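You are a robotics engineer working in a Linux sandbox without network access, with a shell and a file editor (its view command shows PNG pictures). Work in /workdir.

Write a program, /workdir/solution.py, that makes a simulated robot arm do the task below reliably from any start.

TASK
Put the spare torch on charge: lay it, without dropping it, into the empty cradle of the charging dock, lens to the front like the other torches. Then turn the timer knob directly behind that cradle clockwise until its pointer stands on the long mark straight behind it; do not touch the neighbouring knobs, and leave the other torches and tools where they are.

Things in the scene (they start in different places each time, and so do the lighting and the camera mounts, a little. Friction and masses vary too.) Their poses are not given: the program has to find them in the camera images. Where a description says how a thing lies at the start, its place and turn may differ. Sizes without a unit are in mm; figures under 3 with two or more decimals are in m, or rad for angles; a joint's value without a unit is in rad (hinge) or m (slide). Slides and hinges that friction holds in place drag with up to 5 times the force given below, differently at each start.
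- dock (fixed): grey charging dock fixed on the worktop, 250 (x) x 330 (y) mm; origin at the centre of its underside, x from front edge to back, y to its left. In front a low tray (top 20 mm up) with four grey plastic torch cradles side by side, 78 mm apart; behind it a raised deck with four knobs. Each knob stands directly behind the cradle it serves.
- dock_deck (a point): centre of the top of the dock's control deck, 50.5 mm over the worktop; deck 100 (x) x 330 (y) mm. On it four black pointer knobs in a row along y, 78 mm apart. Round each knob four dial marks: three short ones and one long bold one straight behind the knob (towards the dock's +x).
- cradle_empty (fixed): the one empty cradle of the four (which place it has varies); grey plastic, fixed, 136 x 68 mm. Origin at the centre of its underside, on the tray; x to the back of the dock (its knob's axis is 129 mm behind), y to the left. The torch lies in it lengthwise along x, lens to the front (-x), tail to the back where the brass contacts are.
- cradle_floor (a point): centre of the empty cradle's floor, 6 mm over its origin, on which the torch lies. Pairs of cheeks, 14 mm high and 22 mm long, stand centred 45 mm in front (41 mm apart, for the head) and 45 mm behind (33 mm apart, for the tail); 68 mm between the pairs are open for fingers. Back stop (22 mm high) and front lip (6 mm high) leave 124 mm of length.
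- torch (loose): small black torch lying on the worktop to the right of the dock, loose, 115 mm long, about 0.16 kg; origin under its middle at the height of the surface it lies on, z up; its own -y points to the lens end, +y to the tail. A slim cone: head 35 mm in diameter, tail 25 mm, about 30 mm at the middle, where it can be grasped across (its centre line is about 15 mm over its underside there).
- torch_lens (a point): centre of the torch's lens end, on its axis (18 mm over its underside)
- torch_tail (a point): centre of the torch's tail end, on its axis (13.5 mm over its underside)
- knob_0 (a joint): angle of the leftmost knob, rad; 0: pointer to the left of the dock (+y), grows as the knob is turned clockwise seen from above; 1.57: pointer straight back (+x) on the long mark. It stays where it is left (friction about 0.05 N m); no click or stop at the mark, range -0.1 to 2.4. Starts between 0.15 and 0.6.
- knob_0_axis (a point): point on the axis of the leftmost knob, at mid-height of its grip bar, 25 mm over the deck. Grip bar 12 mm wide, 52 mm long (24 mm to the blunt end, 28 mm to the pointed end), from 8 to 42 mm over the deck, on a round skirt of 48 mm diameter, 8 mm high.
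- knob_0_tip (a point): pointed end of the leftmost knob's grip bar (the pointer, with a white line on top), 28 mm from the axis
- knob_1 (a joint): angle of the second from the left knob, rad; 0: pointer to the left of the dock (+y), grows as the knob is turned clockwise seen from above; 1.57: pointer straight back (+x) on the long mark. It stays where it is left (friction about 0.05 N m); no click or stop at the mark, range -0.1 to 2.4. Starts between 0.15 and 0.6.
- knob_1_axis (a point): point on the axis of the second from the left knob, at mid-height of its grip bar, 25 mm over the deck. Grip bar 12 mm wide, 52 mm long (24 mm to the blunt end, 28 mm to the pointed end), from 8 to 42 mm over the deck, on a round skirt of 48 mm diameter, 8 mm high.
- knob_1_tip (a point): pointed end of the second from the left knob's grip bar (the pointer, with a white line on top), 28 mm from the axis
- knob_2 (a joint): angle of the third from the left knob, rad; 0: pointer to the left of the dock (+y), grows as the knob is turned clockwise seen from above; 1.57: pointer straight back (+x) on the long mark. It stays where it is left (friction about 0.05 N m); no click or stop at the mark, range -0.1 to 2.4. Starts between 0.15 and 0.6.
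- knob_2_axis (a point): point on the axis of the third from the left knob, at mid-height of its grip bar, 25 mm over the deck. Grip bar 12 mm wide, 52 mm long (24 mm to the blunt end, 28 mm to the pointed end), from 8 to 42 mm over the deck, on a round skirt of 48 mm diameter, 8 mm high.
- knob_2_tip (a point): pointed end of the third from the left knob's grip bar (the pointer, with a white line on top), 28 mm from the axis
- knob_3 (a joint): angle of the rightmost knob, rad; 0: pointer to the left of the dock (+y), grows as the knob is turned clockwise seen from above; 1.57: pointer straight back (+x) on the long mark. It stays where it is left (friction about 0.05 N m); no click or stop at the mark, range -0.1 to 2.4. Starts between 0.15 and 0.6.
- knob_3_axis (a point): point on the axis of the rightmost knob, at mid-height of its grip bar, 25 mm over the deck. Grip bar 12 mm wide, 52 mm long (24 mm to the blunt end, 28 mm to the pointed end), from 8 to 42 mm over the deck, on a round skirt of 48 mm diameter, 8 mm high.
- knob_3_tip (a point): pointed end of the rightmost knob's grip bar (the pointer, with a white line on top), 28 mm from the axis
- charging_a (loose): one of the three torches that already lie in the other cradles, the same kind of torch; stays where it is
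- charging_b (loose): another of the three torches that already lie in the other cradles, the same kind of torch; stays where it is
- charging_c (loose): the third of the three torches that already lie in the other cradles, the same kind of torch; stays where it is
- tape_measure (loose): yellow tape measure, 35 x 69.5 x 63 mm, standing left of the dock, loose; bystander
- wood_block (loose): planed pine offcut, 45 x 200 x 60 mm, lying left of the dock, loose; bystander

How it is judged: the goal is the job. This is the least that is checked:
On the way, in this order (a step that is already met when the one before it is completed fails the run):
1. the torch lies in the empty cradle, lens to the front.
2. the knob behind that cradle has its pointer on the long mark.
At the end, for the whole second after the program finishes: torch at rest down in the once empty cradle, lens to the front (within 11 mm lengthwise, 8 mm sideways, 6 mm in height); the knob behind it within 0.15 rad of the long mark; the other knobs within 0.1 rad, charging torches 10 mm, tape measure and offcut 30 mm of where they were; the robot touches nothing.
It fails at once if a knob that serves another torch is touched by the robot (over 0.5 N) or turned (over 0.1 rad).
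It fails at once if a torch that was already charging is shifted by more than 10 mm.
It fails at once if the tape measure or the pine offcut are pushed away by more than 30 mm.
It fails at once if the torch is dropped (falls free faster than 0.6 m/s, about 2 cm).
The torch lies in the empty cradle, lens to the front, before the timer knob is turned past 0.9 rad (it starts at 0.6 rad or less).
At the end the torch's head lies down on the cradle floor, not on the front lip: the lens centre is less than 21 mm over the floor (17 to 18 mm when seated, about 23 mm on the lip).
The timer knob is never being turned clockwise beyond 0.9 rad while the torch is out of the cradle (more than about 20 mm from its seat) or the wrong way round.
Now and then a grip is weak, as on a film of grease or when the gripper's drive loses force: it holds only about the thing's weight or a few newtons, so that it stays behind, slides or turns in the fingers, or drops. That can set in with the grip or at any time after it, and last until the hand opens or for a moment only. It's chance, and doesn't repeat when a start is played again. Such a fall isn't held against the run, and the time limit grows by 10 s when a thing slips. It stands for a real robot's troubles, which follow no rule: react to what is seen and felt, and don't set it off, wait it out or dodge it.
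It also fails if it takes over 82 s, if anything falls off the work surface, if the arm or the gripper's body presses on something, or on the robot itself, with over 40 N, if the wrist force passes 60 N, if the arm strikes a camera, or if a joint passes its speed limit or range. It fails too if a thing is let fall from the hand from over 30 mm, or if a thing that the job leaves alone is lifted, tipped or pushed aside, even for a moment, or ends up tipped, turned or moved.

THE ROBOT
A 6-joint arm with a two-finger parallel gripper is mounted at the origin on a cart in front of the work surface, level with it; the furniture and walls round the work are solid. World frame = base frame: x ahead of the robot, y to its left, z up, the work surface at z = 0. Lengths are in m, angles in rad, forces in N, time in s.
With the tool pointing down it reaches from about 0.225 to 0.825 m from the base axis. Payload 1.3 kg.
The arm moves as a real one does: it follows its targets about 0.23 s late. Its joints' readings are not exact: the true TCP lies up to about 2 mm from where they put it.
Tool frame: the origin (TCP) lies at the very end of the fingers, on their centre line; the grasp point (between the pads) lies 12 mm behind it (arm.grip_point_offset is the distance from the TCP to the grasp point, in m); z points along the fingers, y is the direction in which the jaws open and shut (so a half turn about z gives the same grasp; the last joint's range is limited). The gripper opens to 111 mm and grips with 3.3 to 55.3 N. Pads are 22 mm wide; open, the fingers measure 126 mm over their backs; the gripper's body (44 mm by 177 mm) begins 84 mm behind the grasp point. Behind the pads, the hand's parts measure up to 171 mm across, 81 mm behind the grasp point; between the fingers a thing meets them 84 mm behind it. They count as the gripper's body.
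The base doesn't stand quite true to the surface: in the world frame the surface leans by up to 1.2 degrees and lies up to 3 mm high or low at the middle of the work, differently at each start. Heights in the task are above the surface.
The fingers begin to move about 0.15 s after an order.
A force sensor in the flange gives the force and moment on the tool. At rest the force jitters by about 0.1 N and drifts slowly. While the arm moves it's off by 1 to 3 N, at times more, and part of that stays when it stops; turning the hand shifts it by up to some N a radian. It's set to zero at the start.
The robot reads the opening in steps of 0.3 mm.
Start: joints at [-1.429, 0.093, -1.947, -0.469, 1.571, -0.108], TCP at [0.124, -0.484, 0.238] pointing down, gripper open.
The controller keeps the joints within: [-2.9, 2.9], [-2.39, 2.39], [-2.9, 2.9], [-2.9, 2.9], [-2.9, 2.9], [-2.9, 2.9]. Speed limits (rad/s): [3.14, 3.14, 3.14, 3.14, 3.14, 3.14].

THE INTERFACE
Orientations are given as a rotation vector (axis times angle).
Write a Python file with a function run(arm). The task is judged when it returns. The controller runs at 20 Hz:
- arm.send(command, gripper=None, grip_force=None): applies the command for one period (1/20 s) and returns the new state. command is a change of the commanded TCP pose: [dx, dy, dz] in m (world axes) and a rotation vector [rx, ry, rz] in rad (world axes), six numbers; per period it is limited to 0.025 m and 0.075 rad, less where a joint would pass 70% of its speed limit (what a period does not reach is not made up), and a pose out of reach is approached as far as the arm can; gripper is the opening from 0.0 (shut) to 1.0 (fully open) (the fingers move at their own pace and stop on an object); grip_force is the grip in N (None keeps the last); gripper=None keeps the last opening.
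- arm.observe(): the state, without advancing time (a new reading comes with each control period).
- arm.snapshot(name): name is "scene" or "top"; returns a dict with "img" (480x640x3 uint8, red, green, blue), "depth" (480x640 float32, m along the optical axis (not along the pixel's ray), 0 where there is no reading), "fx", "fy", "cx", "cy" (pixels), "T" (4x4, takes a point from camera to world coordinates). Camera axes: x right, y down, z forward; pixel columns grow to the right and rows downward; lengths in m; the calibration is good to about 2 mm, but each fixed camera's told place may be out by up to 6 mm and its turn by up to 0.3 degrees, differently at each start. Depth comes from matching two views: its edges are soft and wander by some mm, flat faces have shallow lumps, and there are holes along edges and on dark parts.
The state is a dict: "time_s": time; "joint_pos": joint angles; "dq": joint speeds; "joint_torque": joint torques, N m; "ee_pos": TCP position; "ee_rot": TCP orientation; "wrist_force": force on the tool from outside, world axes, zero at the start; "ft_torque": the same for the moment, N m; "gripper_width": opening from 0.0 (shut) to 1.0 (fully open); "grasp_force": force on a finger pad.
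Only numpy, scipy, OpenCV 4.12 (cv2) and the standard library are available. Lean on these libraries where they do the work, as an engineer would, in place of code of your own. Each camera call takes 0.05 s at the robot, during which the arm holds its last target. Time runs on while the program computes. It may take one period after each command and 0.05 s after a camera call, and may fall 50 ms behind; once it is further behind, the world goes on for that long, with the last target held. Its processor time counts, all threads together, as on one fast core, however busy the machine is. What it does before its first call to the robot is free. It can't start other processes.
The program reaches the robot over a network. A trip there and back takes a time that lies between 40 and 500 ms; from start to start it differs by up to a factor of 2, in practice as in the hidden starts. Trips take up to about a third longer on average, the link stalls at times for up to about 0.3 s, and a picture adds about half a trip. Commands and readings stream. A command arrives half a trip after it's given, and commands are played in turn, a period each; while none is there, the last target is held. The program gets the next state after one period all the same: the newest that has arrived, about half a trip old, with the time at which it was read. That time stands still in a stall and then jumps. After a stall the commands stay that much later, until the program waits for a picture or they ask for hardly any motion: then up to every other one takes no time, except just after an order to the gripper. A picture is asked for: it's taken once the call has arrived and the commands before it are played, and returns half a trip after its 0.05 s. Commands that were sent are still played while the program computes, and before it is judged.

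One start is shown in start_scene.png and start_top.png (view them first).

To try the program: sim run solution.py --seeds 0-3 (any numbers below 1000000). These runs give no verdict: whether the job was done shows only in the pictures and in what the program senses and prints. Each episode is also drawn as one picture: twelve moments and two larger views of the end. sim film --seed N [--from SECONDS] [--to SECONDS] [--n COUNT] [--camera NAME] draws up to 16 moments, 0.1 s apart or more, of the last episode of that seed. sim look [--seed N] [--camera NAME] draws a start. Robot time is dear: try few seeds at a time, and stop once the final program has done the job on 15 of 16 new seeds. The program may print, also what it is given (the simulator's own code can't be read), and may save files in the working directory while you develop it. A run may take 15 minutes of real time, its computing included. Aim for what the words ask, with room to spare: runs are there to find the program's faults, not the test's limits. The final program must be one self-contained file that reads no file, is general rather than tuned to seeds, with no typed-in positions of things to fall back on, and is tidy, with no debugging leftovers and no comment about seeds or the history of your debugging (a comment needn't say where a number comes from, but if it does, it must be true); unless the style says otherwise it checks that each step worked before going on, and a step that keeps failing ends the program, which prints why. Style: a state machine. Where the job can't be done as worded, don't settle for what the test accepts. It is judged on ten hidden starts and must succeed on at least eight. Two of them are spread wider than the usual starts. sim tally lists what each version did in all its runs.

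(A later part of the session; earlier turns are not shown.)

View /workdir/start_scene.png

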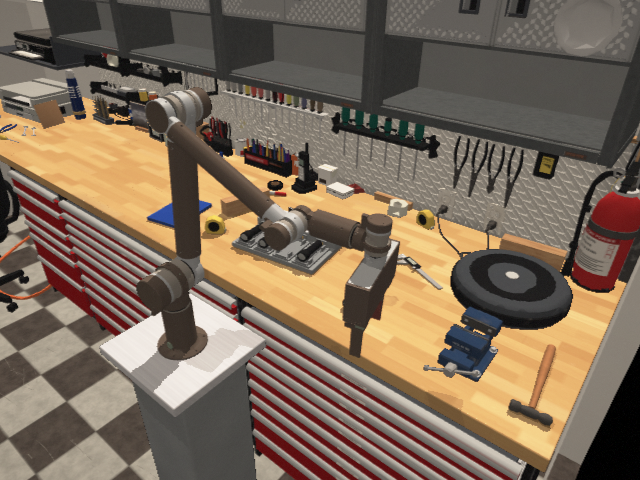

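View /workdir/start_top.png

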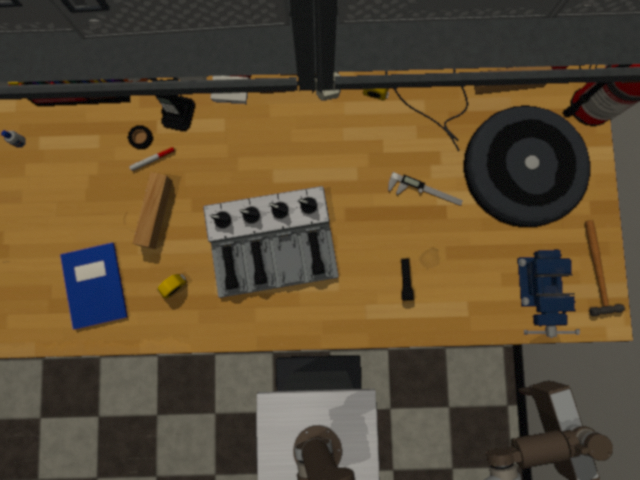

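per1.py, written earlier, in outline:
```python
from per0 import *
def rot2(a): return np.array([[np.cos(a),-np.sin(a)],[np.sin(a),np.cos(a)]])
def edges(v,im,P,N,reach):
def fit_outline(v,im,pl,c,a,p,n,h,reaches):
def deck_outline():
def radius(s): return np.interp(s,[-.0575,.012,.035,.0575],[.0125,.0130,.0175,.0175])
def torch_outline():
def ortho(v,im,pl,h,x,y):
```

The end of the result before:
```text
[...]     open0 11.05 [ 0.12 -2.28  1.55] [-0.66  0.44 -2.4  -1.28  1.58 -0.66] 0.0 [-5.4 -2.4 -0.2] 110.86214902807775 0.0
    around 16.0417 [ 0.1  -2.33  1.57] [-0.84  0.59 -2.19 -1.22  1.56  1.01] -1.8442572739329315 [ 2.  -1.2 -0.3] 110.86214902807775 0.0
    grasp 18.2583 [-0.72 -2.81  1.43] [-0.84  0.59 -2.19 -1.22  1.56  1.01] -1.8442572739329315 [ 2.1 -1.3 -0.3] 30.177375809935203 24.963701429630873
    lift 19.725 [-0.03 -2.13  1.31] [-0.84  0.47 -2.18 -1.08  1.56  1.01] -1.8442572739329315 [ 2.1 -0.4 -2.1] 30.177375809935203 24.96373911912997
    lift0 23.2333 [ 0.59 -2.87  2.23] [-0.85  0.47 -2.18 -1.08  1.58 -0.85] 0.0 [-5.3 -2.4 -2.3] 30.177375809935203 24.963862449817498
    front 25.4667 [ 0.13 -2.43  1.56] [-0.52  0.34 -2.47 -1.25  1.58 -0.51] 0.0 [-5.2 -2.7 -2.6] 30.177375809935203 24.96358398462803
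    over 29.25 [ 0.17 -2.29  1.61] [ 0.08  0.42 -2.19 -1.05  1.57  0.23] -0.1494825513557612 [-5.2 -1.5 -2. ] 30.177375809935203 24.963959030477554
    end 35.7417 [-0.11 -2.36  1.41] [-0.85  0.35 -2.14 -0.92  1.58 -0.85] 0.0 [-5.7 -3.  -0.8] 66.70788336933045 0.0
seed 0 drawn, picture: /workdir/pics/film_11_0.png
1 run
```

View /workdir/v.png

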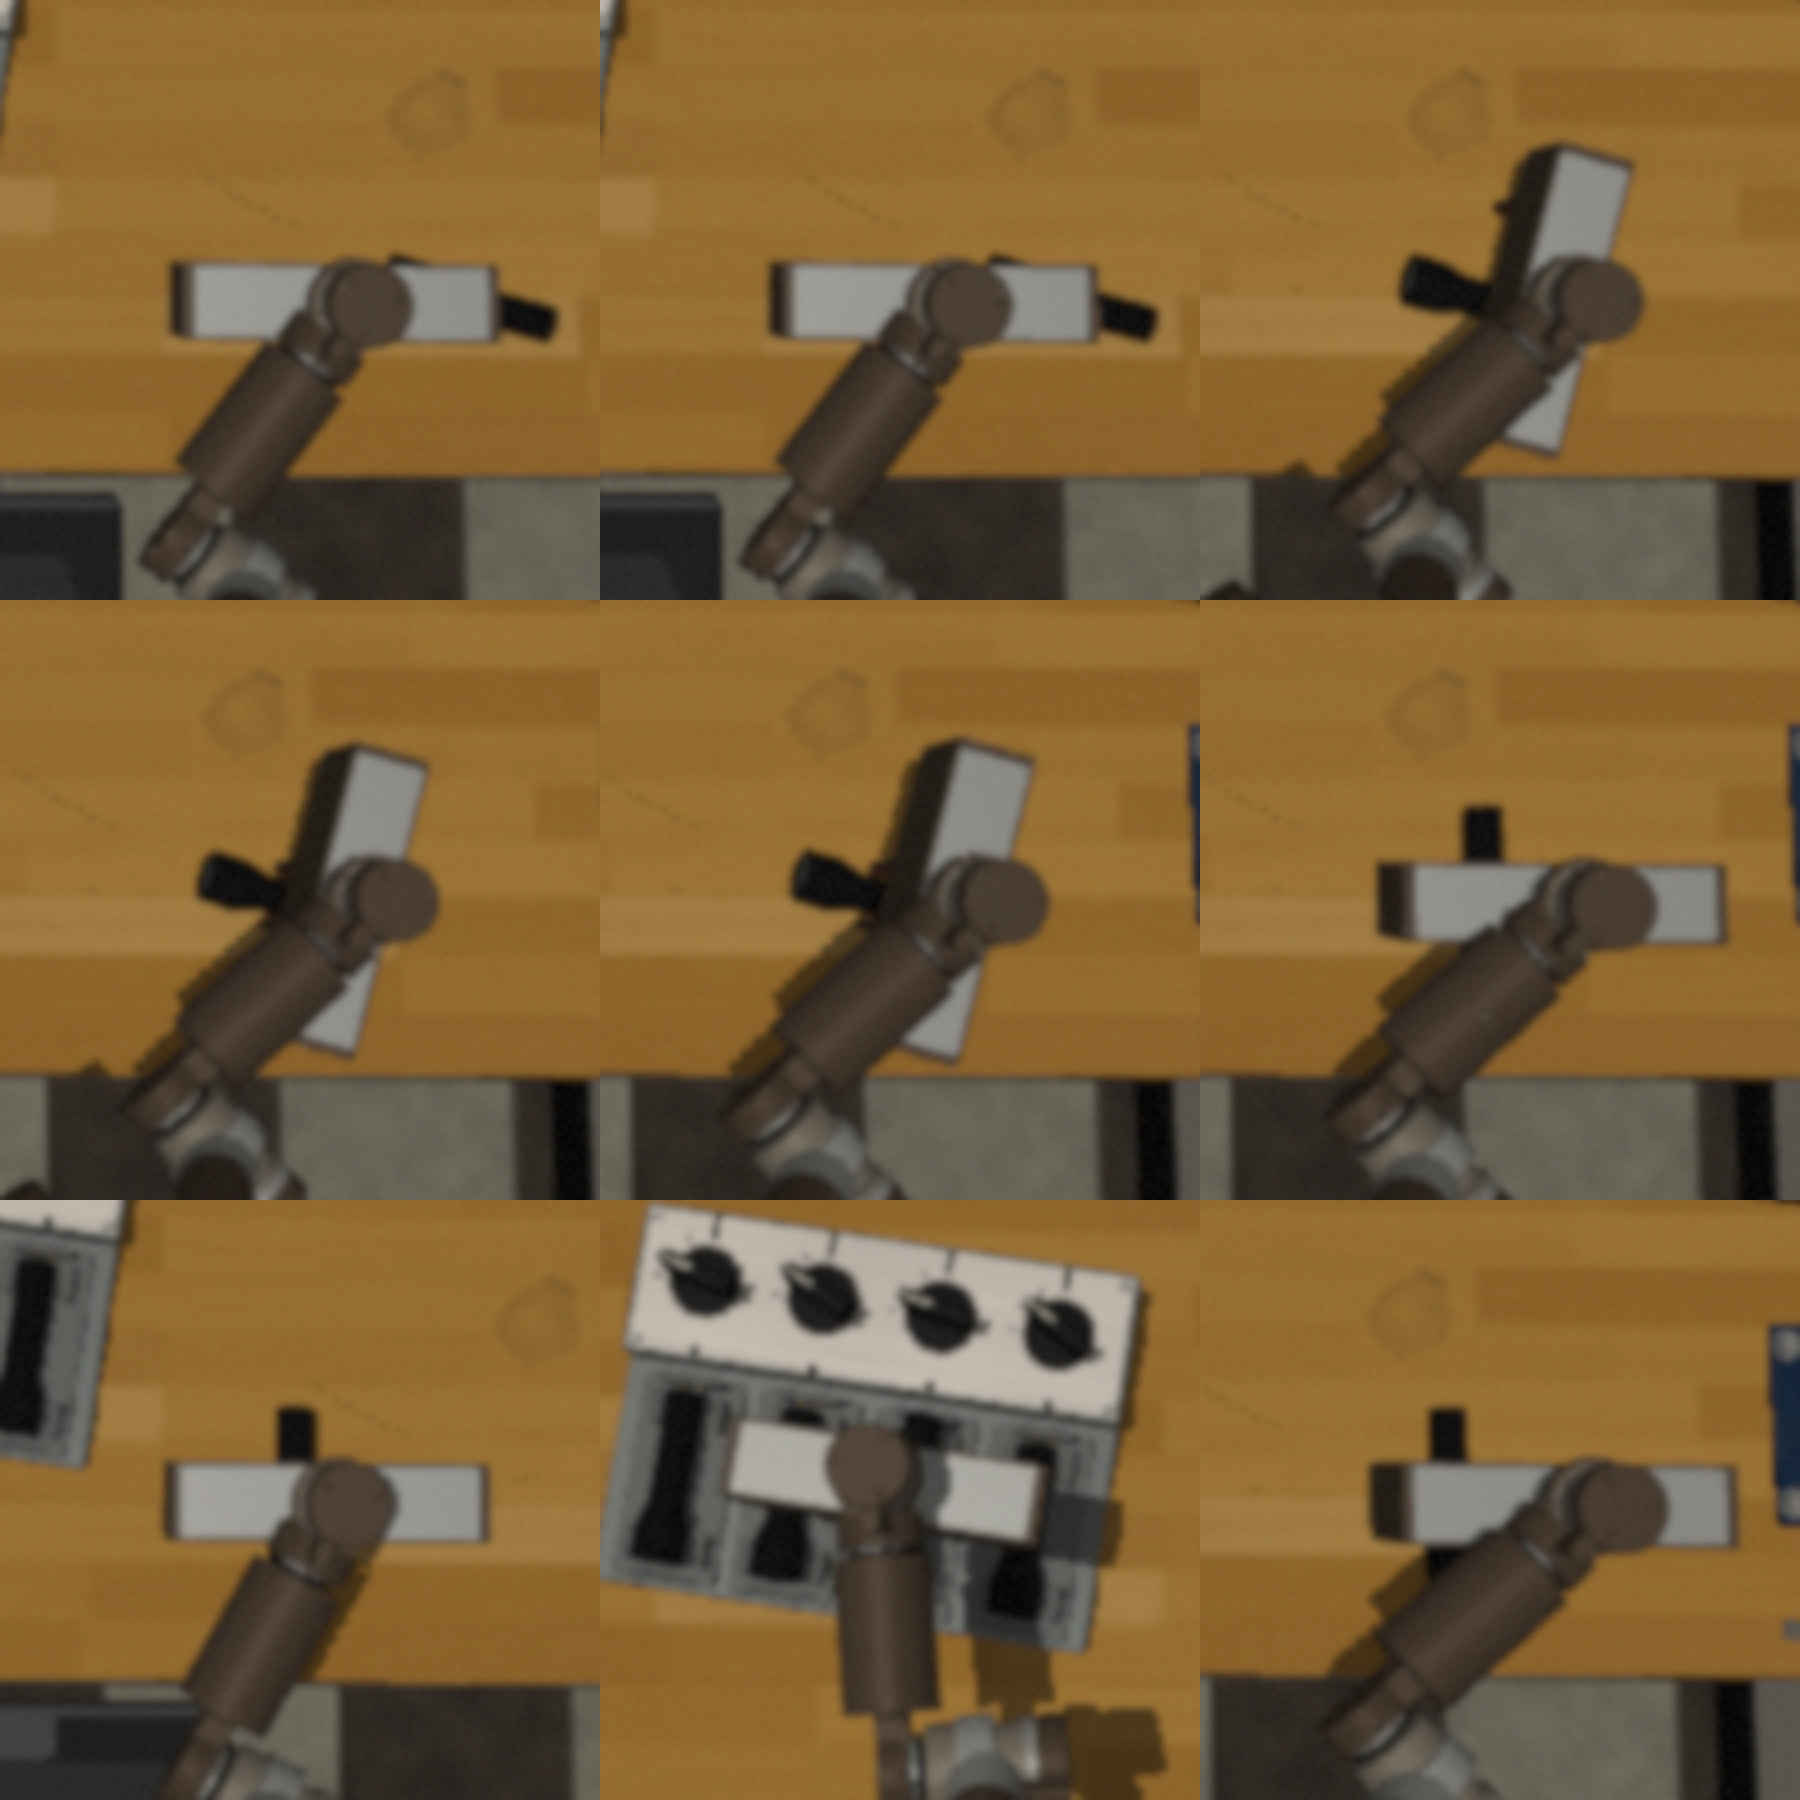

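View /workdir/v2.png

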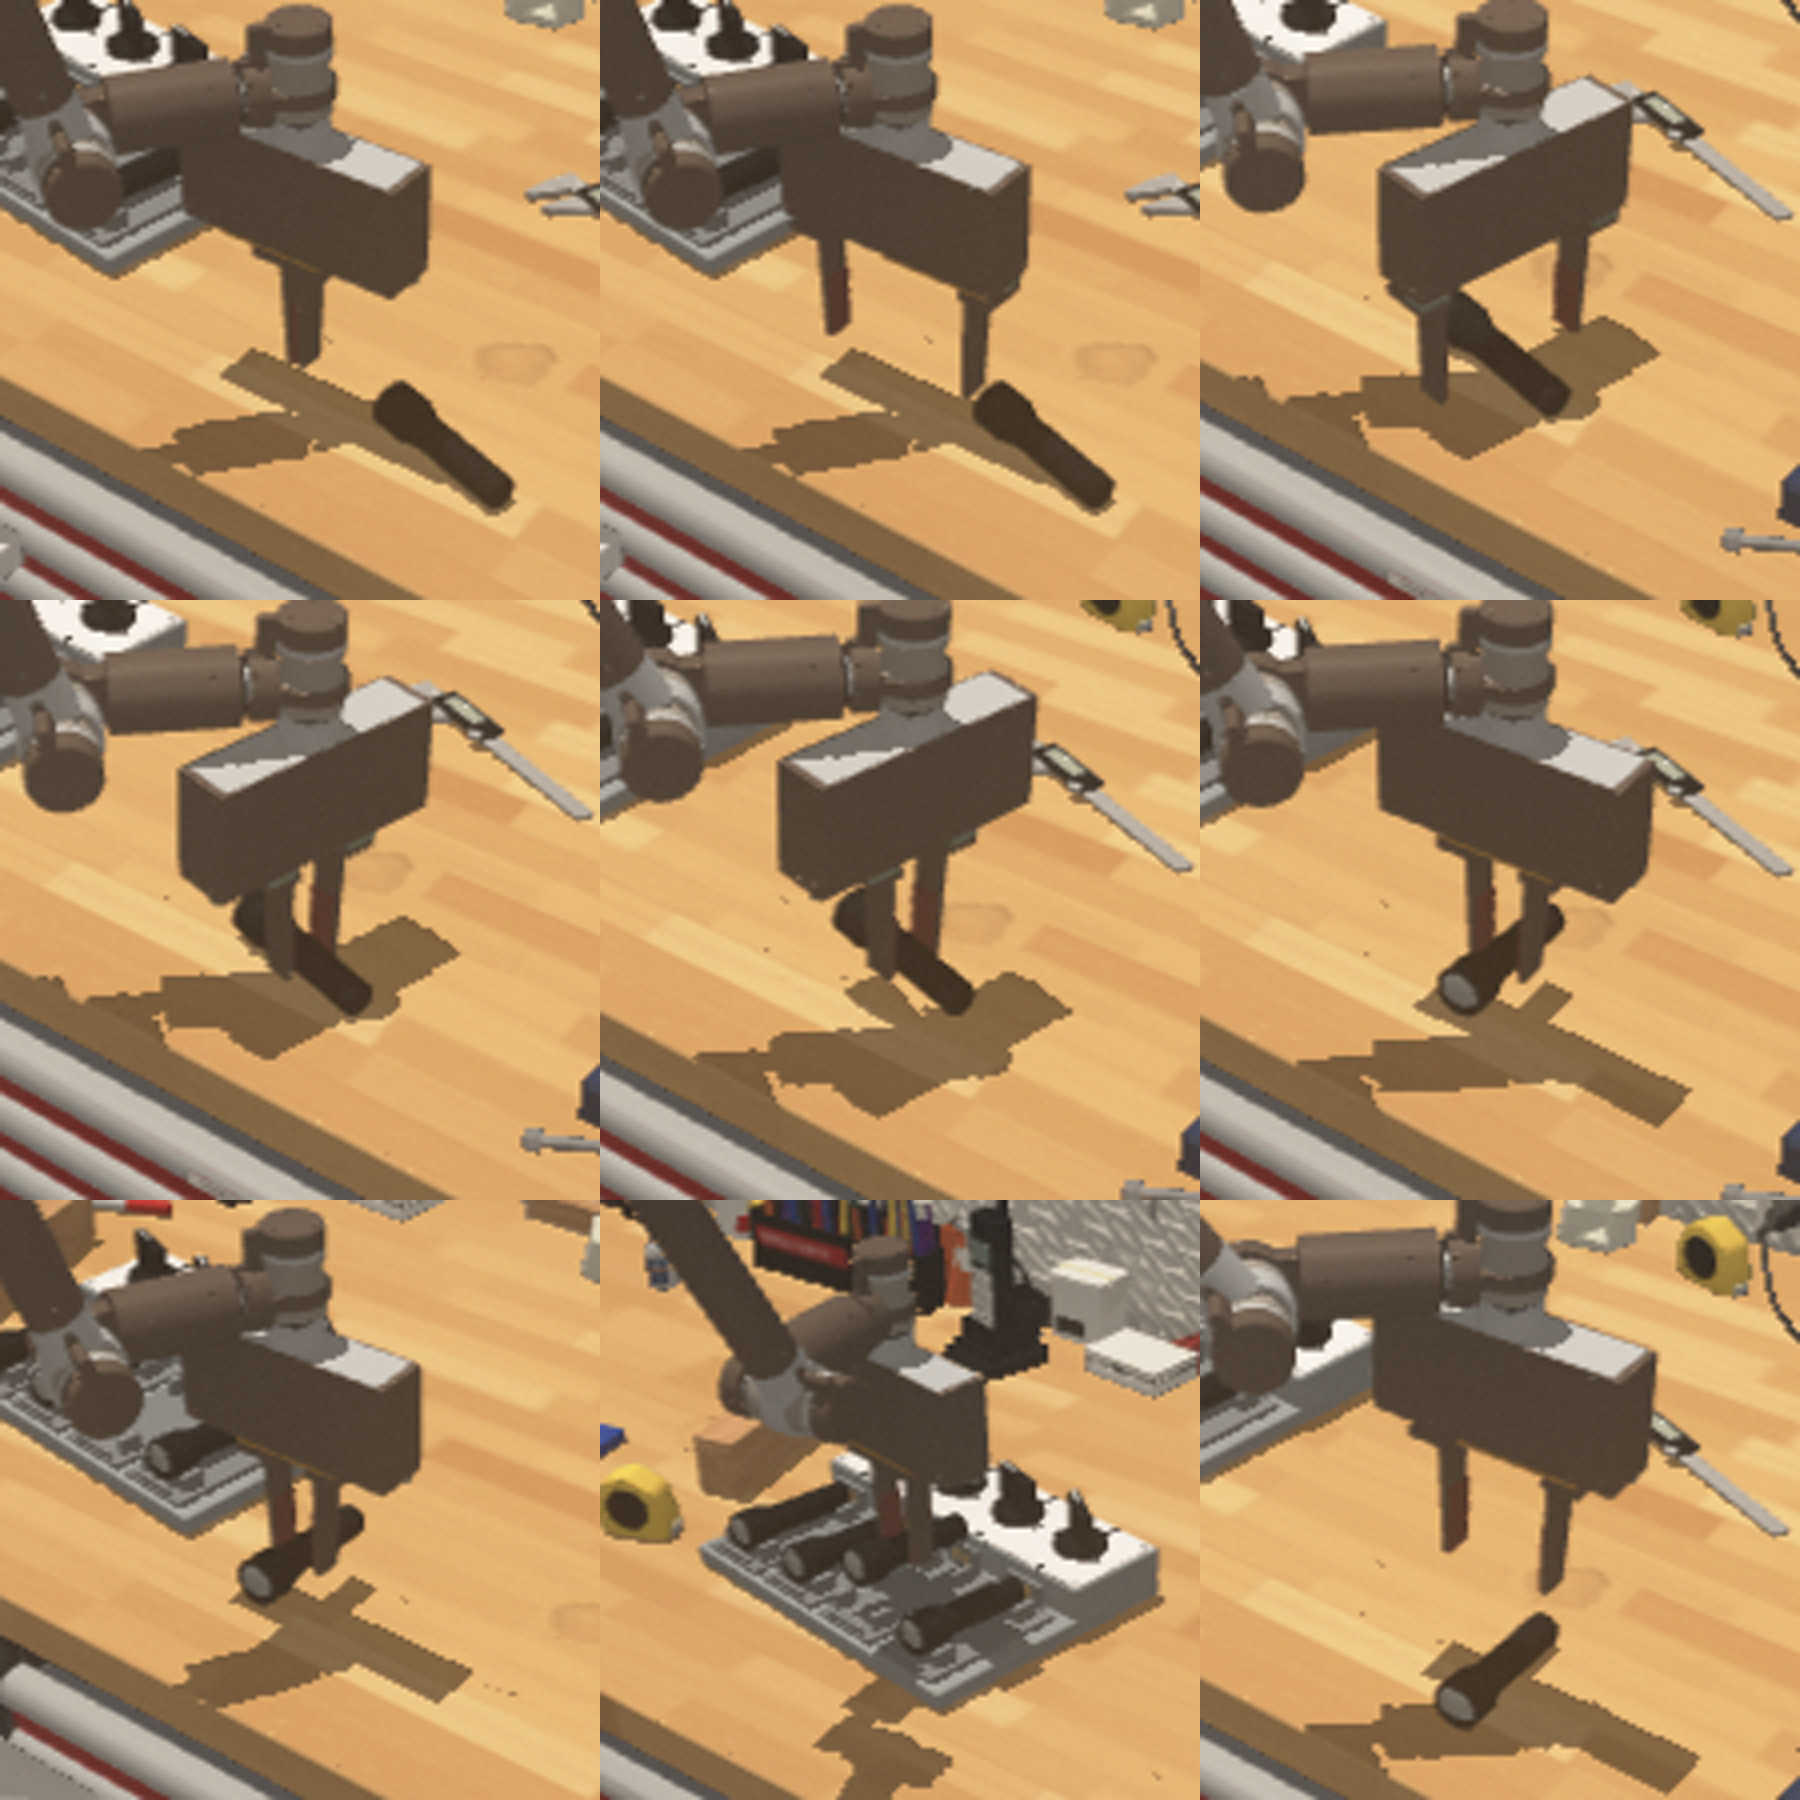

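```bash
cd /workdir; cat > a1.py <<'E'
from per1 import *
import pickle
from scipy.spatial.transform import Rotation as Rot
log,pics,pl,c,a,tc,ta=pickle.load(open('data/ex1.pkl','rb'))
def hand_outline():
    p=[];n=[]
    for s in(-1,1):
        for y in np.r_[-.078:-.039:.002,.04:.079:.002]: p.append((s*.022,y));n.append((s,0))
        for x in np.arange(-.016,.0161,.001): p.append((x,s*.084));n.append((0,s))
    return np.array(p),np.array(n,float)
for n,t,s,st,p,y in pics:
    v=View([t]); e=st['ee_pos']; R=Rot.from_rotvec(st['ee_rot']).as_matrix(); yy=np.arctan2(R[1,0],R[0,0])
    L=(v.P-e)@R
    k=(abs(L[...,0])<.014)&(abs(L[...,1])<.075)&(abs(L[...,1])>.04)&(L[...,2]<-.12)&(L[...,2]>-.2)
    h=np.median(-L[k][:,2]); top=e-R[:,2]*h
    P,N=hand_outline()
    cc,aa,g,res=fit_outline(v,-v.img[...,2],np.array([0,0,0]),top[:2],yy,P,N,top[2],(.012,.005,.004))
    print(n,'h',round(h*1e3,1),k.sum(),'off',((cc-top[:2])*1e3).round(1),round(aa-yy,3),round(yy-y,3),R[:2,2].round(4),'g',round(g*1e3,1),[round(np.median(res[N[:,k]!=0])*1e3,1) for k in(0,1)],round(np.median(abs(res))*1e3,2))
    if n in('lift0','front'):
        for x in np.arange(.025,.07,.005):
            k=(abs(L[...,0]-x)<.0025)&(abs(L[...,1])<.02)
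            print('    ',round(x,3),np.sort(-L[k][:,2]*1e3).round(0)[-9:])
P=v.P; k=(abs(P[...,1]+.1)<.05)&(abs(P[...,2])<.01)&(P[...,0]>.2); print('edge',np.percentile(P[k][:,0],.5))
T=np.array([l[2]['time_s'] for l in log]); F=np.array([l[2]['wrist_force'] for l in log]); E=np.array([l[2]['ee_pos'] for l in log]); C=np.array([l[0] for l in log]); M=np.array([l[2]['ft_torque'] for l in log])
for i in range(len(log)):
    if 5.5<T[i]<9 or 16<T[i]<19.5: print(round(T[i],2),(C[i]*1e3).round(1),(E[i]*1e3).round(1),F[i].round(1),M[i].round(2),round(log[i][2]['gripper_width']*111,1),round(log[i][2]['grasp_force'],1))
E
python3 a1.py
```

```text
closed h 189.2 366 off [3.1 1.2] -0.009 -0.001 [0.0102 0.0007] g -1.0 [np.float64(-0.3), np.float64(0.4)] 0.37
open0 h 188.6 356 off [3.1 1.8] -0.008 -0.001 [0.01   0.0006] g -1.0 [np.float64(-0.4), np.float64(0.5)] 0.48
around h 189.5 270 off [2.6 2.2] -0.009 -0.002 [-0.0021 -0.0098] g -0.7 [np.float64(-0.1), np.float64(0.1)] 0.17
grasp h 189.4 270 off [2.6 2.2] -0.008 -0.001 [-0.0054 -0.0121] g -0.8 [np.float64(-0.1), np.float64(0.2)] 0.18
lift h 186.9 282 off [2.2 2.8] -0.007 -0.001 [-0.0023 -0.0092] g -0.9 [np.float64(-0.1), np.float64(0.2)] 0.18
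lift0 h 188.7 325 off [2.6 2. ] -0.006 0.0 [ 0.0111 -0.0008] g -0.9 [np.float64(-0.5), np.float64(0.3)] 0.38
     0.025 [213. 213. 220.]
     0.03 [30. 30. 48. 54. 57. 57. 58. 58. 64.]
     0.035 [19. 19. 20. 20. 22. 23. 23. 25. 26.]
     0.04 [18. 18. 19. 20. 20. 21. 23. 24. 25.]
     0.045 [20. 20. 20. 21. 21. 22. 23. 24. 27.]
     0.05 [15. 16. 18. 20. 20. 20. 22. 23. 25.]
     0.055 [-3. -3.  5. 11. 11. 16. 18. 21. 22.]
     0.06 [ 3.  3.  7.  8. 10. 14. 15. 16. 21.]
     0.065 [-48. -46. -45. -44. -43. -34. -33. -29. -27.]
front h 189.0 403 off [3.8 1.1] -0.004 -0.002 [0.0102 0.0009] g -1.0 [np.float64(-0.3), np.float64(0.5)] 0.39
     0.025 [204. 210. 217. 228. 233. 235. 240. 243. 246.]
     0.03 [ 17.  20.  22.  22.  28.  37.  41.  98. 106.]
     0.035 [ 8. 14. 15. 17. 18. 18. 21. 22. 24.]
     0.04 [16. 16. 16. 18. 19. 19. 20. 20. 24.]
     0.045 [16. 18. 18. 19. 19. 19. 21. 22. 22.]
     0.05 [13. 14. 17. 17. 18. 18. 21. 22. 23.]
     0.055 [15. 15. 17. 18. 18. 18. 19. 20. 21.]
     0.06 [11. 12. 12. 13. 13. 13. 13. 19. 19.]
     0.065 [-18. -12. -12. -11. -10.  -8.  -8.  -5.  -4.]
over h 189.5 398 off [3.9 0.1] -0.01 -0.001 [ 0.0101 -0.0009] g -0.9 [np.float64(-0.3), np.float64(0.2)] 0.31
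end h 186.5 353 off [2.3 2.2] -0.006 -0.001 [0.0094 0.0005] g -0.9 [np.float64(-0.4), np.float64(0.2)] 0.35
edge 0.2713710882232102
5.53 [ 376.3 -220.1   12. ] [ 376.5 -222.4   15.9] [-5.3 -2.8 -0.3] [-0.08  0.19  0.05] 0.3 0.0
5.57 [ 376.3 -220.1   11.7] [ 376.5 -222.4   15.7] [-5.5 -2.8 -0.1] [-0.1   0.19  0.05] 0.3 0.0
5.63 [ 376.3 -220.1   11.4] [ 376.5 -222.4   15.2] [-5.7 -2.4 -0.2] [-0.08  0.2   0.06] 0.3 0.0
5.68 [ 376.3 -220.1   11.1] [ 376.5 -222.4   14.9] [-5.1 -2.6 -0. ] [-0.08  0.18  0.04] 0.3 0.0
5.73 [ 376.3 -220.1   10.8] [ 376.5 -222.4   14.5] [-5.1 -2.9  0.3] [-0.09  0.19  0.04] 0.3 0.0
5.78 [ 376.3 -220.1   10.5] [ 376.5 -222.4   14.3] [-5.3 -2.7  0. ] [-0.09  0.2   0.05] 0.3 0.0
5.83 [ 376.3 -220.1   10.2] [ 376.5 -222.4   13.9] [-5.4 -2.5 -0.4] [-0.08  0.19  0.04] 0.3 0.0
5.88 [ 376.3 -220.1    9.9] [ 376.5 -222.4   13.6] [-5.2 -2.6 -0. ] [-0.08  0.2   0.04] 0.3 0.0
5.93 [ 376.3 -220.1    9.6] [ 376.5 -222.4   13.3] [-5.1 -2.4 -0.3] [-0.1   0.19  0.03] 0.3 0.0
5.97 [ 376.3 -220.1    9.3] [ 376.5 -222.4   13.1] [-5.1 -2.8  0.1] [-0.09  0.18  0.03] 0.3 0.0
6.02 [ 376.3 -220.1    9. ] [ 376.5 -222.4   12.8] [-5.3 -2.3 -0.1] [-0.09  0.19  0.04] 0.3 0.0
6.08 [ 376.3 -220.1    8.7] [ 376.5 -222.4   12.4] [-5.3 -2.1 -0.6] [-0.07  0.18  0.05] 0.3 0.0
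6.12 [ 376.3 -220.1    8.4] [ 376.5 -222.4   12.2] [-5.4 -2.2 -0.5] [-0.09  0.2   0.04] 0.3 0.0
6.17 [ 376.3 -220.1    8.1] [ 376.5 -222.4   11.9] [-5.5 -2.2 -0.2] [-0.07  0.19  0.04] 0.3 0.0
6.23 [ 376.3 -220.1    7.8] [ 376.5 -222.4   11.5] [-5.3 -2.6 -0.3] [-0.09  0.19  0.03] 0.3 0.0
6.28 [ 376.3 -220.1    7.5] [ 376.5 -222.4   11.2] [-5.6 -2.4 -0.6] [-0.09  0.17  0.03] 0.3 0.0
6.33 [ 376.3 -220.1    7.2] [ 376.5 -222.4   10.9] [-5.2 -2.4 -0.4] [-0.07  0.2   0.03] 0.3 0.0
6.38 [ 376.3 -220.1    6.9] [ 376.5 -222.4   10.6] [-5.1 -2.3 -0.3] [-0.08  0.19  0.03] 0.3 0.0
6.43 [ 376.3 -220.1    6.6] [ 376.5 -222.4   10.3] [-5.3 -2.4 -0.2] [-0.08  0.18  0.05] 0.3 0.0
6.48 [ 376.3 -220.1    6.3] [ 376.5 -222.4   10.1] [-5.4 -2.   0.1] [-0.09  0.17  0.04] 0.3 0.0
6.53 [ 376.3 -220.1    6. ] [ 376.5 -222.4    9.7] [-5.4 -2.6 -0. ] [-0.08  0.2   0.03] 0.3 0.0
6.57 [ 376.3 -220.1    5.7] [ 376.5 -222.4    9.5] [-5.5 -2.7 -0.3] [-0.08  0.19  0.05] 0.3 0.0
6.63 [ 376.3 -220.1    5.4] [ 376.5 -222.4    9.1] [-5.5 -2.2 -0. ] [-0.06  0.2   0.04] 0.3 0.0
6.68 [ 376.3 -220.1    5.1] [ 376.5 -222.4    8.8] [-5.1 -2.2 -0.1] [-0.04  0.19  0.04] 0.3 0.0
6.72 [ 376.3 -220.1    4.8] [ 376.5 -222.4    8.6] [-5.1 -2.2 -0. ] [-0.06  0.19  0.04] 0.3 0.0
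6.78 [ 376.3 -220.1    4.5] [ 376.5 -222.4    8.2] [-5.7 -2.1 -0.2] [-0.07  0.2   0.04] 0.3 0.0
6.82 [ 376.3 -220.1    4.2] [ 376.5 -222.4    8. ] [-5.4 -2.1 -0.2] [-0.07  0.21  0.04] 0.3 0.0
6.88 [ 376.3 -220.1    3.9] [ 376.5 -222.4    7.6] [-5.6 -1.9 -0.2] [-0.05  0.2   0.03] 0.3 0.0
6.92 [ 376.3 -220.1    3.6] [ 376.5 -222.4    7.4] [-5.8 -1.8 -0.1] [-0.05  0.21  0.05] 0.3 0.0
6.98 [ 376.3 -220.1    3.3] [ 376.5 -222.4    7.1] [-5.7 -2.   0. ] [-0.07  0.2   0.03] 0.3 0.0
7.03 [ 376.3 -220.1    3. ] [ 376.5 -222.4    6.7] [-5.5 -2.6 -0.4] [-0.08  0.21  0.04] 0.3 0.0
7.08 [ 376.3 -220.1    2.7] [ 376.5 -222.4    6.5] [-5.7 -2.2 -0.1] [-0.08  0.22  0.06] 0.3 0.0
7.13 [ 376.3 -220.1    2.4] [ 376.5 -222.4    6.1] [-6. -2.  0.] [-0.07  0.21  0.04] 0.3 0.0
7.18 [ 376.3 -220.1    2.1] [ 376.5 -222.4    5.9] [-5.9 -1.9 -0.1] [-0.05  0.2   0.06] 0.3 0.0
7.23 [ 376.3 -220.1    1.8] [ 376.5 -222.4    5.5] [-5.4 -1.8 -0.2] [-0.07  0.2   0.04] 0.3 0.0
7.28 [ 376.3 -220.1    1.5] [ 376.5 -222.4    5.3] [-5.3 -2.1 -0.5] [-0.07  0.19  0.04] 0.3 0.0
7.32 [ 376.3 -220.1    1.2] [ 376.5 -222.4    5. ] [-5.3 -2.3 -0.3] [-0.07  0.19  0.05] 0.3 0.0
7.37 [ 376.3 -220.1    0.9] [ 376.5 -222.4    4.7] [-5.4 -2.2 -0.3] [-0.08  0.21  0.06] 0.3 0.0
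7.43 [ 376.3 -220.1    0.6] [ 376.5 -222.4    4.3] [-5.3 -2.5 -0.3] [-0.1   0.2   0.04] 0.3 0.0
7.48 [ 3.763e+02 -2.201e+02  3.000e-01] [ 376.5 -222.4    4. ] [-5.  -2.5 -0.4] [-0.1   0.19  0.04] 0.3 0.0
7.52 [ 376.3 -220.1    0. ] [ 376.5 -222.4    3.8] [-5.  -2.4 -0.3] [-0.1   0.18  0.04] 0.3 0.0
7.58 [ 3.763e+02 -2.201e+02 -3.000e-01] [ 376.5 -222.4    3.5] [-5.  -2.2 -0.4] [-0.07  0.18  0.04] 0.3 0.0
7.62 [ 376.3 -220.1   -0.6] [ 376.5 -222.4    3.2] [-5.  -2.2 -0.7] [-0.06  0.18  0.04] 0.3 0.0
7.68 [ 376.3 -220.1   -0.9] [ 376.5 -222.4    2.8] [-5.1 -2.2 -0.2] [-0.07  0.19  0.04] 0.3 0.0
7.73 [ 376.3 -220.1   -1.2] [ 376.5 -222.4    2.5] [-4.9 -1.9 -0.4] [-0.07  0.18  0.04] 0.3 0.0
7.78 [ 376.3 -220.1   -1.5] [ 376.5 -222.4    2.3] [-4.8 -1.9 -0.4] [-0.06  0.17  0.04] 0.3 0.0
7.83 [ 376.3 -220.1   -1.8] [ 376.5 -222.4    1.9] [-5.  -2.1 -0.1] [-0.07  0.17  0.04] 0.3 0.0
7.88 [ 376.3 -220.1   -2.1] [ 376.5 -222.4    1.6] [-4.9 -2.3  0. ] [-0.06  0.17  0.04] 0.3 0.0
7.92 [ 376.3 -220.1   -2.4] [ 376.5 -222.4    1.4] [-4.9 -1.7 -0.1] [-0.07  0.18  0.04] 0.3 0.0
7.98 [ 376.3 -220.1   -2.7] [ 376.5 -222.4    1.1] [-5.2 -2.4 -0.3] [-0.08  0.18  0.05] 0.3 0.0
8.02 [ 376.3 -220.1   -3. ] [ 376.5 -222.4    0.8] [-5.  -2.4 -0.2] [-0.08  0.18  0.04] 0.3 0.0
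8.07 [ 376.3 -220.1   -3.3] [ 376.5 -222.4    0.4] [-4.7 -1.9 -0.2] [-0.07  0.18  0.05] 0.3 0.0
8.13 [ 376.3 -220.1   -3.6] [ 3.765e+02 -2.224e+02  3.000e-01] [-6.1 -1.3  2.5] [0.13 0.45 0.05] 0.3 1.4
8.18 [ 376.3 -220.1   -3.9] [ 3.765e+02 -2.224e+02  3.000e-01] [-7.1 -0.4  4.9] [0.3  0.64 0.05] 0.3 2.4
8.22 [ 376.3 -220.1   -3.9] [ 3.765e+02 -2.224e+02  3.000e-01] [-8.6  0.4  8.5] [0.53 0.98 0.03] 0.3 4.2
8.28 [ 376.3 -220.1   -3.9] [ 3.765e+02 -2.224e+02  3.000e-01] [-9.3  1.1 10. ] [0.64 1.1  0.05] 0.3 5.0
8.33 [ 376.3 -220.1   -3.9] [ 3.765e+02 -2.224e+02  2.000e-01] [-10.6   1.5  13. ] [0.84 1.38 0.04] 0.3 6.4
8.38 [ 376.3 -220.1   -3.9] [ 3.765e+02 -2.224e+02  2.000e-01] [-11.7   2.6  15. ] [0.98 1.54 0.04] 0.3 7.4
8.43 [ 376.3 -220.1   -3.9] [ 3.765e+02 -2.225e+02  2.000e-01] [-12.5   2.9  16.9] [1.1  1.71 0.06] 0.3 8.3
8.47 [ 376.3 -220.1   -3.9] [ 3.765e+02 -2.225e+02  2.000e-01] [-12.9   3.4  17.8] [1.15 1.78 0.04] 0.3 8.7
8.52 [ 376.3 -220.1   -3.9] [ 3.765e+02 -2.225e+02  2.000e-01] [-13.2   3.7  18.4] [1.21 1.88 0.04] 0.3 9.2
8.58 [ 376.3 -220.1   -3.9] [ 3.765e+02 -2.225e+02  2.000e-01] [-13.4   4.1  19.1] [1.27 1.94 0.05] 0.3 9.5
8.63 [ 376.3 -220.1   -3.9] [ 3.765e+02 -2.225e+02  2.000e-01] [-13.5   3.9  19.2] [1.29 1.96 0.05] 0.3 9.6
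8.68 [ 376.3 -220.1   -3.9] [ 3.765e+02 -2.224e+02  2.000e-01] [-13.7   4.1  19.5] [1.3  1.98 0.05] 0.3 9.7
8.71 [ 376.3 -220.1   -3.9] [ 3.765e+02 -2.225e+02  2.000e-01] [-13.6   3.9  19.7] [1.31 1.98 0.05] 0.3 9.8
8.78 [ 376.3 -220.1   -3.9] [ 3.765e+02 -2.225e+02  2.000e-01] [-13.6   4.2  19.7] [1.3  2.   0.05] 0.3 9.8
8.82 [ 376.3 -220.1   -3.9] [ 3.766e+02 -2.225e+02  2.000e-01] [-13.7   4.1  19.8] [1.33 1.99 0.05] 0.3 9.8
8.88 [ 376.3 -220.1   -3.9] [ 3.766e+02 -2.225e+02  2.000e-01] [-13.7   4.   19.7] [1.31 1.99 0.05] 0.3 9.8
8.93 [ 376.3 -220.1   -3.9] [ 3.765e+02 -2.225e+02  2.000e-01] [-13.7   4.1  20. ] [1.33 2.   0.05] 0.3 9.9
8.98 [ 376.3 -220.1   -3.9] [ 3.765e+02 -2.225e+02  2.000e-01] [-13.9   4.1  20. ] [1.31 1.99 0.05] 0.3 9.9
16.04 [ 376.3 -340.1    5.2] [ 376.4 -342.4    6.8] [ 2.  -1.2 -0.3] [-0.03 -0.07  0.  ] 110.9 0.0
16.08 [ 376.3 -340.1    5.2] [ 376.5 -342.4    6.8] [ 2.  -1.2 -0.3] [-0.02 -0.06 -0.01] 110.9 0.0
16.14 [ 376.3 -340.1    5.2] [ 376.4 -342.4    6.7] [ 2.2 -1.  -0.3] [-0.03 -0.06  0.  ] 110.9 0.0
16.17 [ 376.3 -340.1    5.2] [ 376.4 -342.4    6.8] [ 2.1 -1.1 -0.3] [-0.01 -0.07 -0.01] 110.9 0.0
16.23 [ 376.3 -340.1    5.2] [ 376.4 -342.4    6.7] [ 2.1 -0.9 -0.3] [-0.03 -0.06  0.01] 110.9 0.0
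16.28 [ 376.3 -340.1    5.2] [ 376.4 -342.4    6.7] [ 1.9 -0.9 -0.4] [-0.02 -0.06  0.01] 110.9 0.0
16.32 [ 376.3 -340.1    5.2] [ 376.4 -342.4    6.7] [ 1.9 -1.1 -0.2] [-0.03 -0.07  0.01] 110.5 0.0
16.39 [ 376.3 -340.1    5.2] [ 376.4 -342.4    6.7] [ 1.9 -1.1 -0.2] [-0.03 -0.06  0.  ] 103.6 0.0
16.4 [ 376.3 -340.1    5.2] [ 376.4 -342.4    6.7] [ 1.8 -1.1 -0.3] [-0.03 -0.07  0.  ] 102.3 0.0
16.49 [ 376.3 -340.1    5.2] [ 376.4 -342.4    6.7] [ 2.  -1.1 -0.3] [-0.02 -0.06  0.  ] 88.6 0.0
16.52 [ 376.3 -340.1    5.2] [ 376.4 -342.4    6.7] [ 2.  -0.9 -0.2] [-0.04 -0.08  0.  ] 83.5 0.0
16.58 [ 376.3 -340.1    5.2] [ 376.4 -342.4    6.7] [ 2.  -1.  -0.3] [-0.02 -0.06  0.01] 75.6 0.0
16.63 [ 376.3 -340.1    5.2] [ 376.4 -342.4    6.7] [ 2.  -1.2 -0.2] [-0.03 -0.06  0.  ] 66.4 0.0
16.69 [ 376.3 -340.1    5.2] [ 376.4 -342.4    6.7] [ 1.9 -0.8 -0.4] [-0.03 -0.05  0.01] 57.2 0.0
16.73 [ 376.3 -340.1    5.2] [ 376.4 -342.4    6.7] [ 2.  -0.9 -0.2] [-0.02 -0.06  0.  ] 50.5 0.0
16.77 [ 376.3 -340.1    5.2] [ 376.4 -342.4    6.7] [ 2.  -1.  -0.2] [-0.02 -0.05  0.01] 43.8 0.0
16.82 [ 376.3 -340.1    5.2] [ 376.2 -342.5    6.7] [ 2.3 -0.6  0.3] [0.07 0.03 0.  ] 35.9 0.4
16.89 [ 376.3 -340.1    5.2] [ 375.7 -342.9    6.6] [ 2.7 -1.4 -0.6] [-0.09 -0.12  0.01] 30.2 25.0
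16.93 [ 376.3 -340.1    5.2] [ 375.6 -342.9    6.6] [ 2.3 -1.1  0. ] [ 0.   -0.02  0.  ] 30.2 25.0
16.97 [ 376.3 -340.1    5.2] [ 375.6 -342.9    6.6] [ 2.1 -1.2 -0.4] [-0.02 -0.05 -0.01] 30.2 25.0
17.03 [ 376.3 -340.1    5.2] [ 375.6 -342.9    6.6] [ 2.2 -1.2 -0.1] [-0.04 -0.06 -0.01] 30.2 25.0
17.08 [ 376.3 -340.1    5.2] [ 375.6 -342.9    6.6] [ 2.3 -1.1  0. ] [-0.01 -0.07 -0.01] 30.2 25.0
17.13 [ 376.3 -340.1    5.2] [ 375.6 -342.9    6.6] [ 2.2 -1.1 -0.1] [-0.03 -0.06  0.01] 30.2 25.0
17.19 [ 376.3 -340.1    5.2] [ 375.6 -342.9    6.6] [ 2.2 -1.  -0.1] [-0.02 -0.06  0.01] 30.2 25.0
17.23 [ 376.3 -340.1    5.2] [ 375.6 -342.9    6.6] [ 2.1 -1.3 -0. ] [-0.02 -0.06 -0.  ] 30.2 25.0
17.29 [ 376.3 -340.1    5.2] [ 375.6 -342.9    6.6] [ 2.2 -1.3 -0.2] [-0.03 -0.07  0.01] 30.2 25.0
17.34 [ 376.3 -340.1    5.2] [ 375.6 -342.9    6.6] [ 2.3 -1.1 -0.2] [-0.04 -0.06 -0.  ] 30.2 25.0
17.39 [ 376.3 -340.1    5.2] [ 375.6 -342.9    6.6] [ 2.4 -1.3 -0.1] [-0.03 -0.08 -0.  ] 30.2 25.0
17.44 [ 376.3 -340.1    5.2] [ 375.6 -342.9    6.6] [ 2.2 -1.3 -0.3] [-0.03 -0.07  0.01] 30.2 25.0
17.49 [ 376.3 -340.1    5.2] [ 375.6 -342.9    6.6] [ 2.2 -1.3 -0.3] [-0.04 -0.08 -0.01] 30.2 25.0
17.54 [ 376.3 -340.1    5.2] [ 375.6 -342.9    6.6] [ 2.2 -1.3 -0.1] [-0.03 -0.05 -0.01] 30.2 25.0
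17.58 [ 376.3 -340.1    5.2] [ 375.6 -342.9    6.6] [ 2.1 -1.3 -0.3] [-0.02 -0.06 -0.  ] 30.2 25.0
17.62 [ 376.3 -340.1    5.2] [ 375.6 -342.9    6.6] [ 2.1 -1.3 -0.5] [-0.04 -0.06 -0.  ] 30.2 25.0
17.68 [ 376.3 -340.1    5.2] [ 375.6 -342.9    6.6] [ 1.9 -1.2 -0.4] [-0.04 -0.05 -0.  ] 30.2 25.0
17.74 [ 376.3 -340.1    5.2] [ 375.6 -342.9    6.6] [ 1.9 -1.3 -0.3] [-0.02 -0.06 -0.  ] 30.2 25.0
18.23 [ 376.3 -340.1    5.2] [ 375.6 -342.9    6.6] [ 2.1 -1.4 -0.3] [-0.03 -0.06 -0.  ] 30.2 25.0
18.26 [ 376.3 -340.1    5.2] [ 375.6 -342.9    6.6] [ 2.1 -1.3 -0.3] [-0.02 -0.06 -0.01] 30.2 25.0
18.32 [ 376.3 -340.1    6.9] [ 375.6 -342.9    6.6] [ 2.1 -1.3 -0.4] [-0.03 -0.06 -0.01] 30.2 25.0
18.38 [ 376.3 -340.1   11.7] [ 375.6 -342.9    6.6] [ 2.  -1.1 -0.3] [-0.03 -0.06 -0.01] 30.2 25.0
18.38 [ 376.3 -340.1   19. ] [ 375.6 -342.9    6.6] [ 2.  -1.1 -0.3] [-0.03 -0.06 -0.01] 30.2 25.0
18.48 [ 376.3 -340.1   27.6] [ 375.6 -342.9    6.6] [ 2.2 -1.3 -0.3] [-0.04 -0.06 -0.  ] 30.2 25.0
18.53 [ 376.3 -340.1   36.2] [ 375.6 -342.9    6.6] [ 2.2 -1.3 -0.3] [-0.02 -0.05 -0.  ] 30.2 25.0
18.58 [ 376.3 -340.1   43.4] [ 375.6 -342.9    6.6] [ 2.1 -1.3 -0.2] [-0.03 -0.06 -0.01] 30.2 25.0
18.63 [ 376.3 -340.1   48.3] [ 375.6 -342.9    6.6] [ 2.2 -1.4 -0.6] [-0.03 -0.06 -0.  ] 30.2 25.0
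18.67 [ 376.3 -340.1   50. ] [ 375.6 -342.9    6.6] [ 2.2 -1.8  0. ] [-0.12 -0.14  0.01] 30.2 25.0
18.72 [ 376.3 -340.1   50. ] [ 374.8 -341.8    6.6] [ 2.4 -1.9 -1.7] [-0.13 -0.12 -0.  ] 30.2 25.0
18.77 [ 376.3 -340.1   50. ] [ 373.2 -339.9    7.7] [ 1.4 -0.4 -4.1] [0.07 0.01 0.  ] 30.2 25.0
18.83 [ 376.3 -340.1   50. ] [ 373.7 -339.6   15. ] [ 1.9  0.1 -2.3] [-0.05 -0.1   0.  ] 30.2 25.0
18.88 [ 376.3 -340.1   50. ] [ 373.5 -339.    21.2] [ 2.8 -0.6 -2.1] [-0.03 -0.1   0.01] 30.2 25.0
18.93 [ 376.3 -340.1   50. ] [ 373.2 -338.2   26.8] [ 2.2 -0.2 -3.2] [-0.01 -0.04 -0.01] 30.2 25.0
18.97 [ 376.3 -340.1   50. ] [ 373.3 -338.1   30.6] [ 1.7 -0.6 -2.6] [-0.01 -0.05  0.01] 30.2 25.0
19.02 [ 376.3 -340.1   50. ] [ 373.7 -338.5   36.5] [ 2.1 -1.2 -2.1] [-0.02 -0.08  0.02] 30.2 25.0
19.08 [ 376.3 -340.1   50. ] [ 374.1 -339.    40.9] [ 1.6 -0.9 -2.5] [-0.04 -0.06 -0.  ] 30.2 25.0
19.13 [ 376.3 -340.1   50. ] [ 374.6 -339.5   43.7] [ 1.8 -1.  -2.2] [-0.02 -0.07  0.  ] 30.2 25.0
19.18 [ 376.3 -340.1   50. ] [ 375.  -339.9   45.5] [ 1.4 -0.1 -2.1] [-0.   -0.07 -0.  ] 30.2 25.0
```

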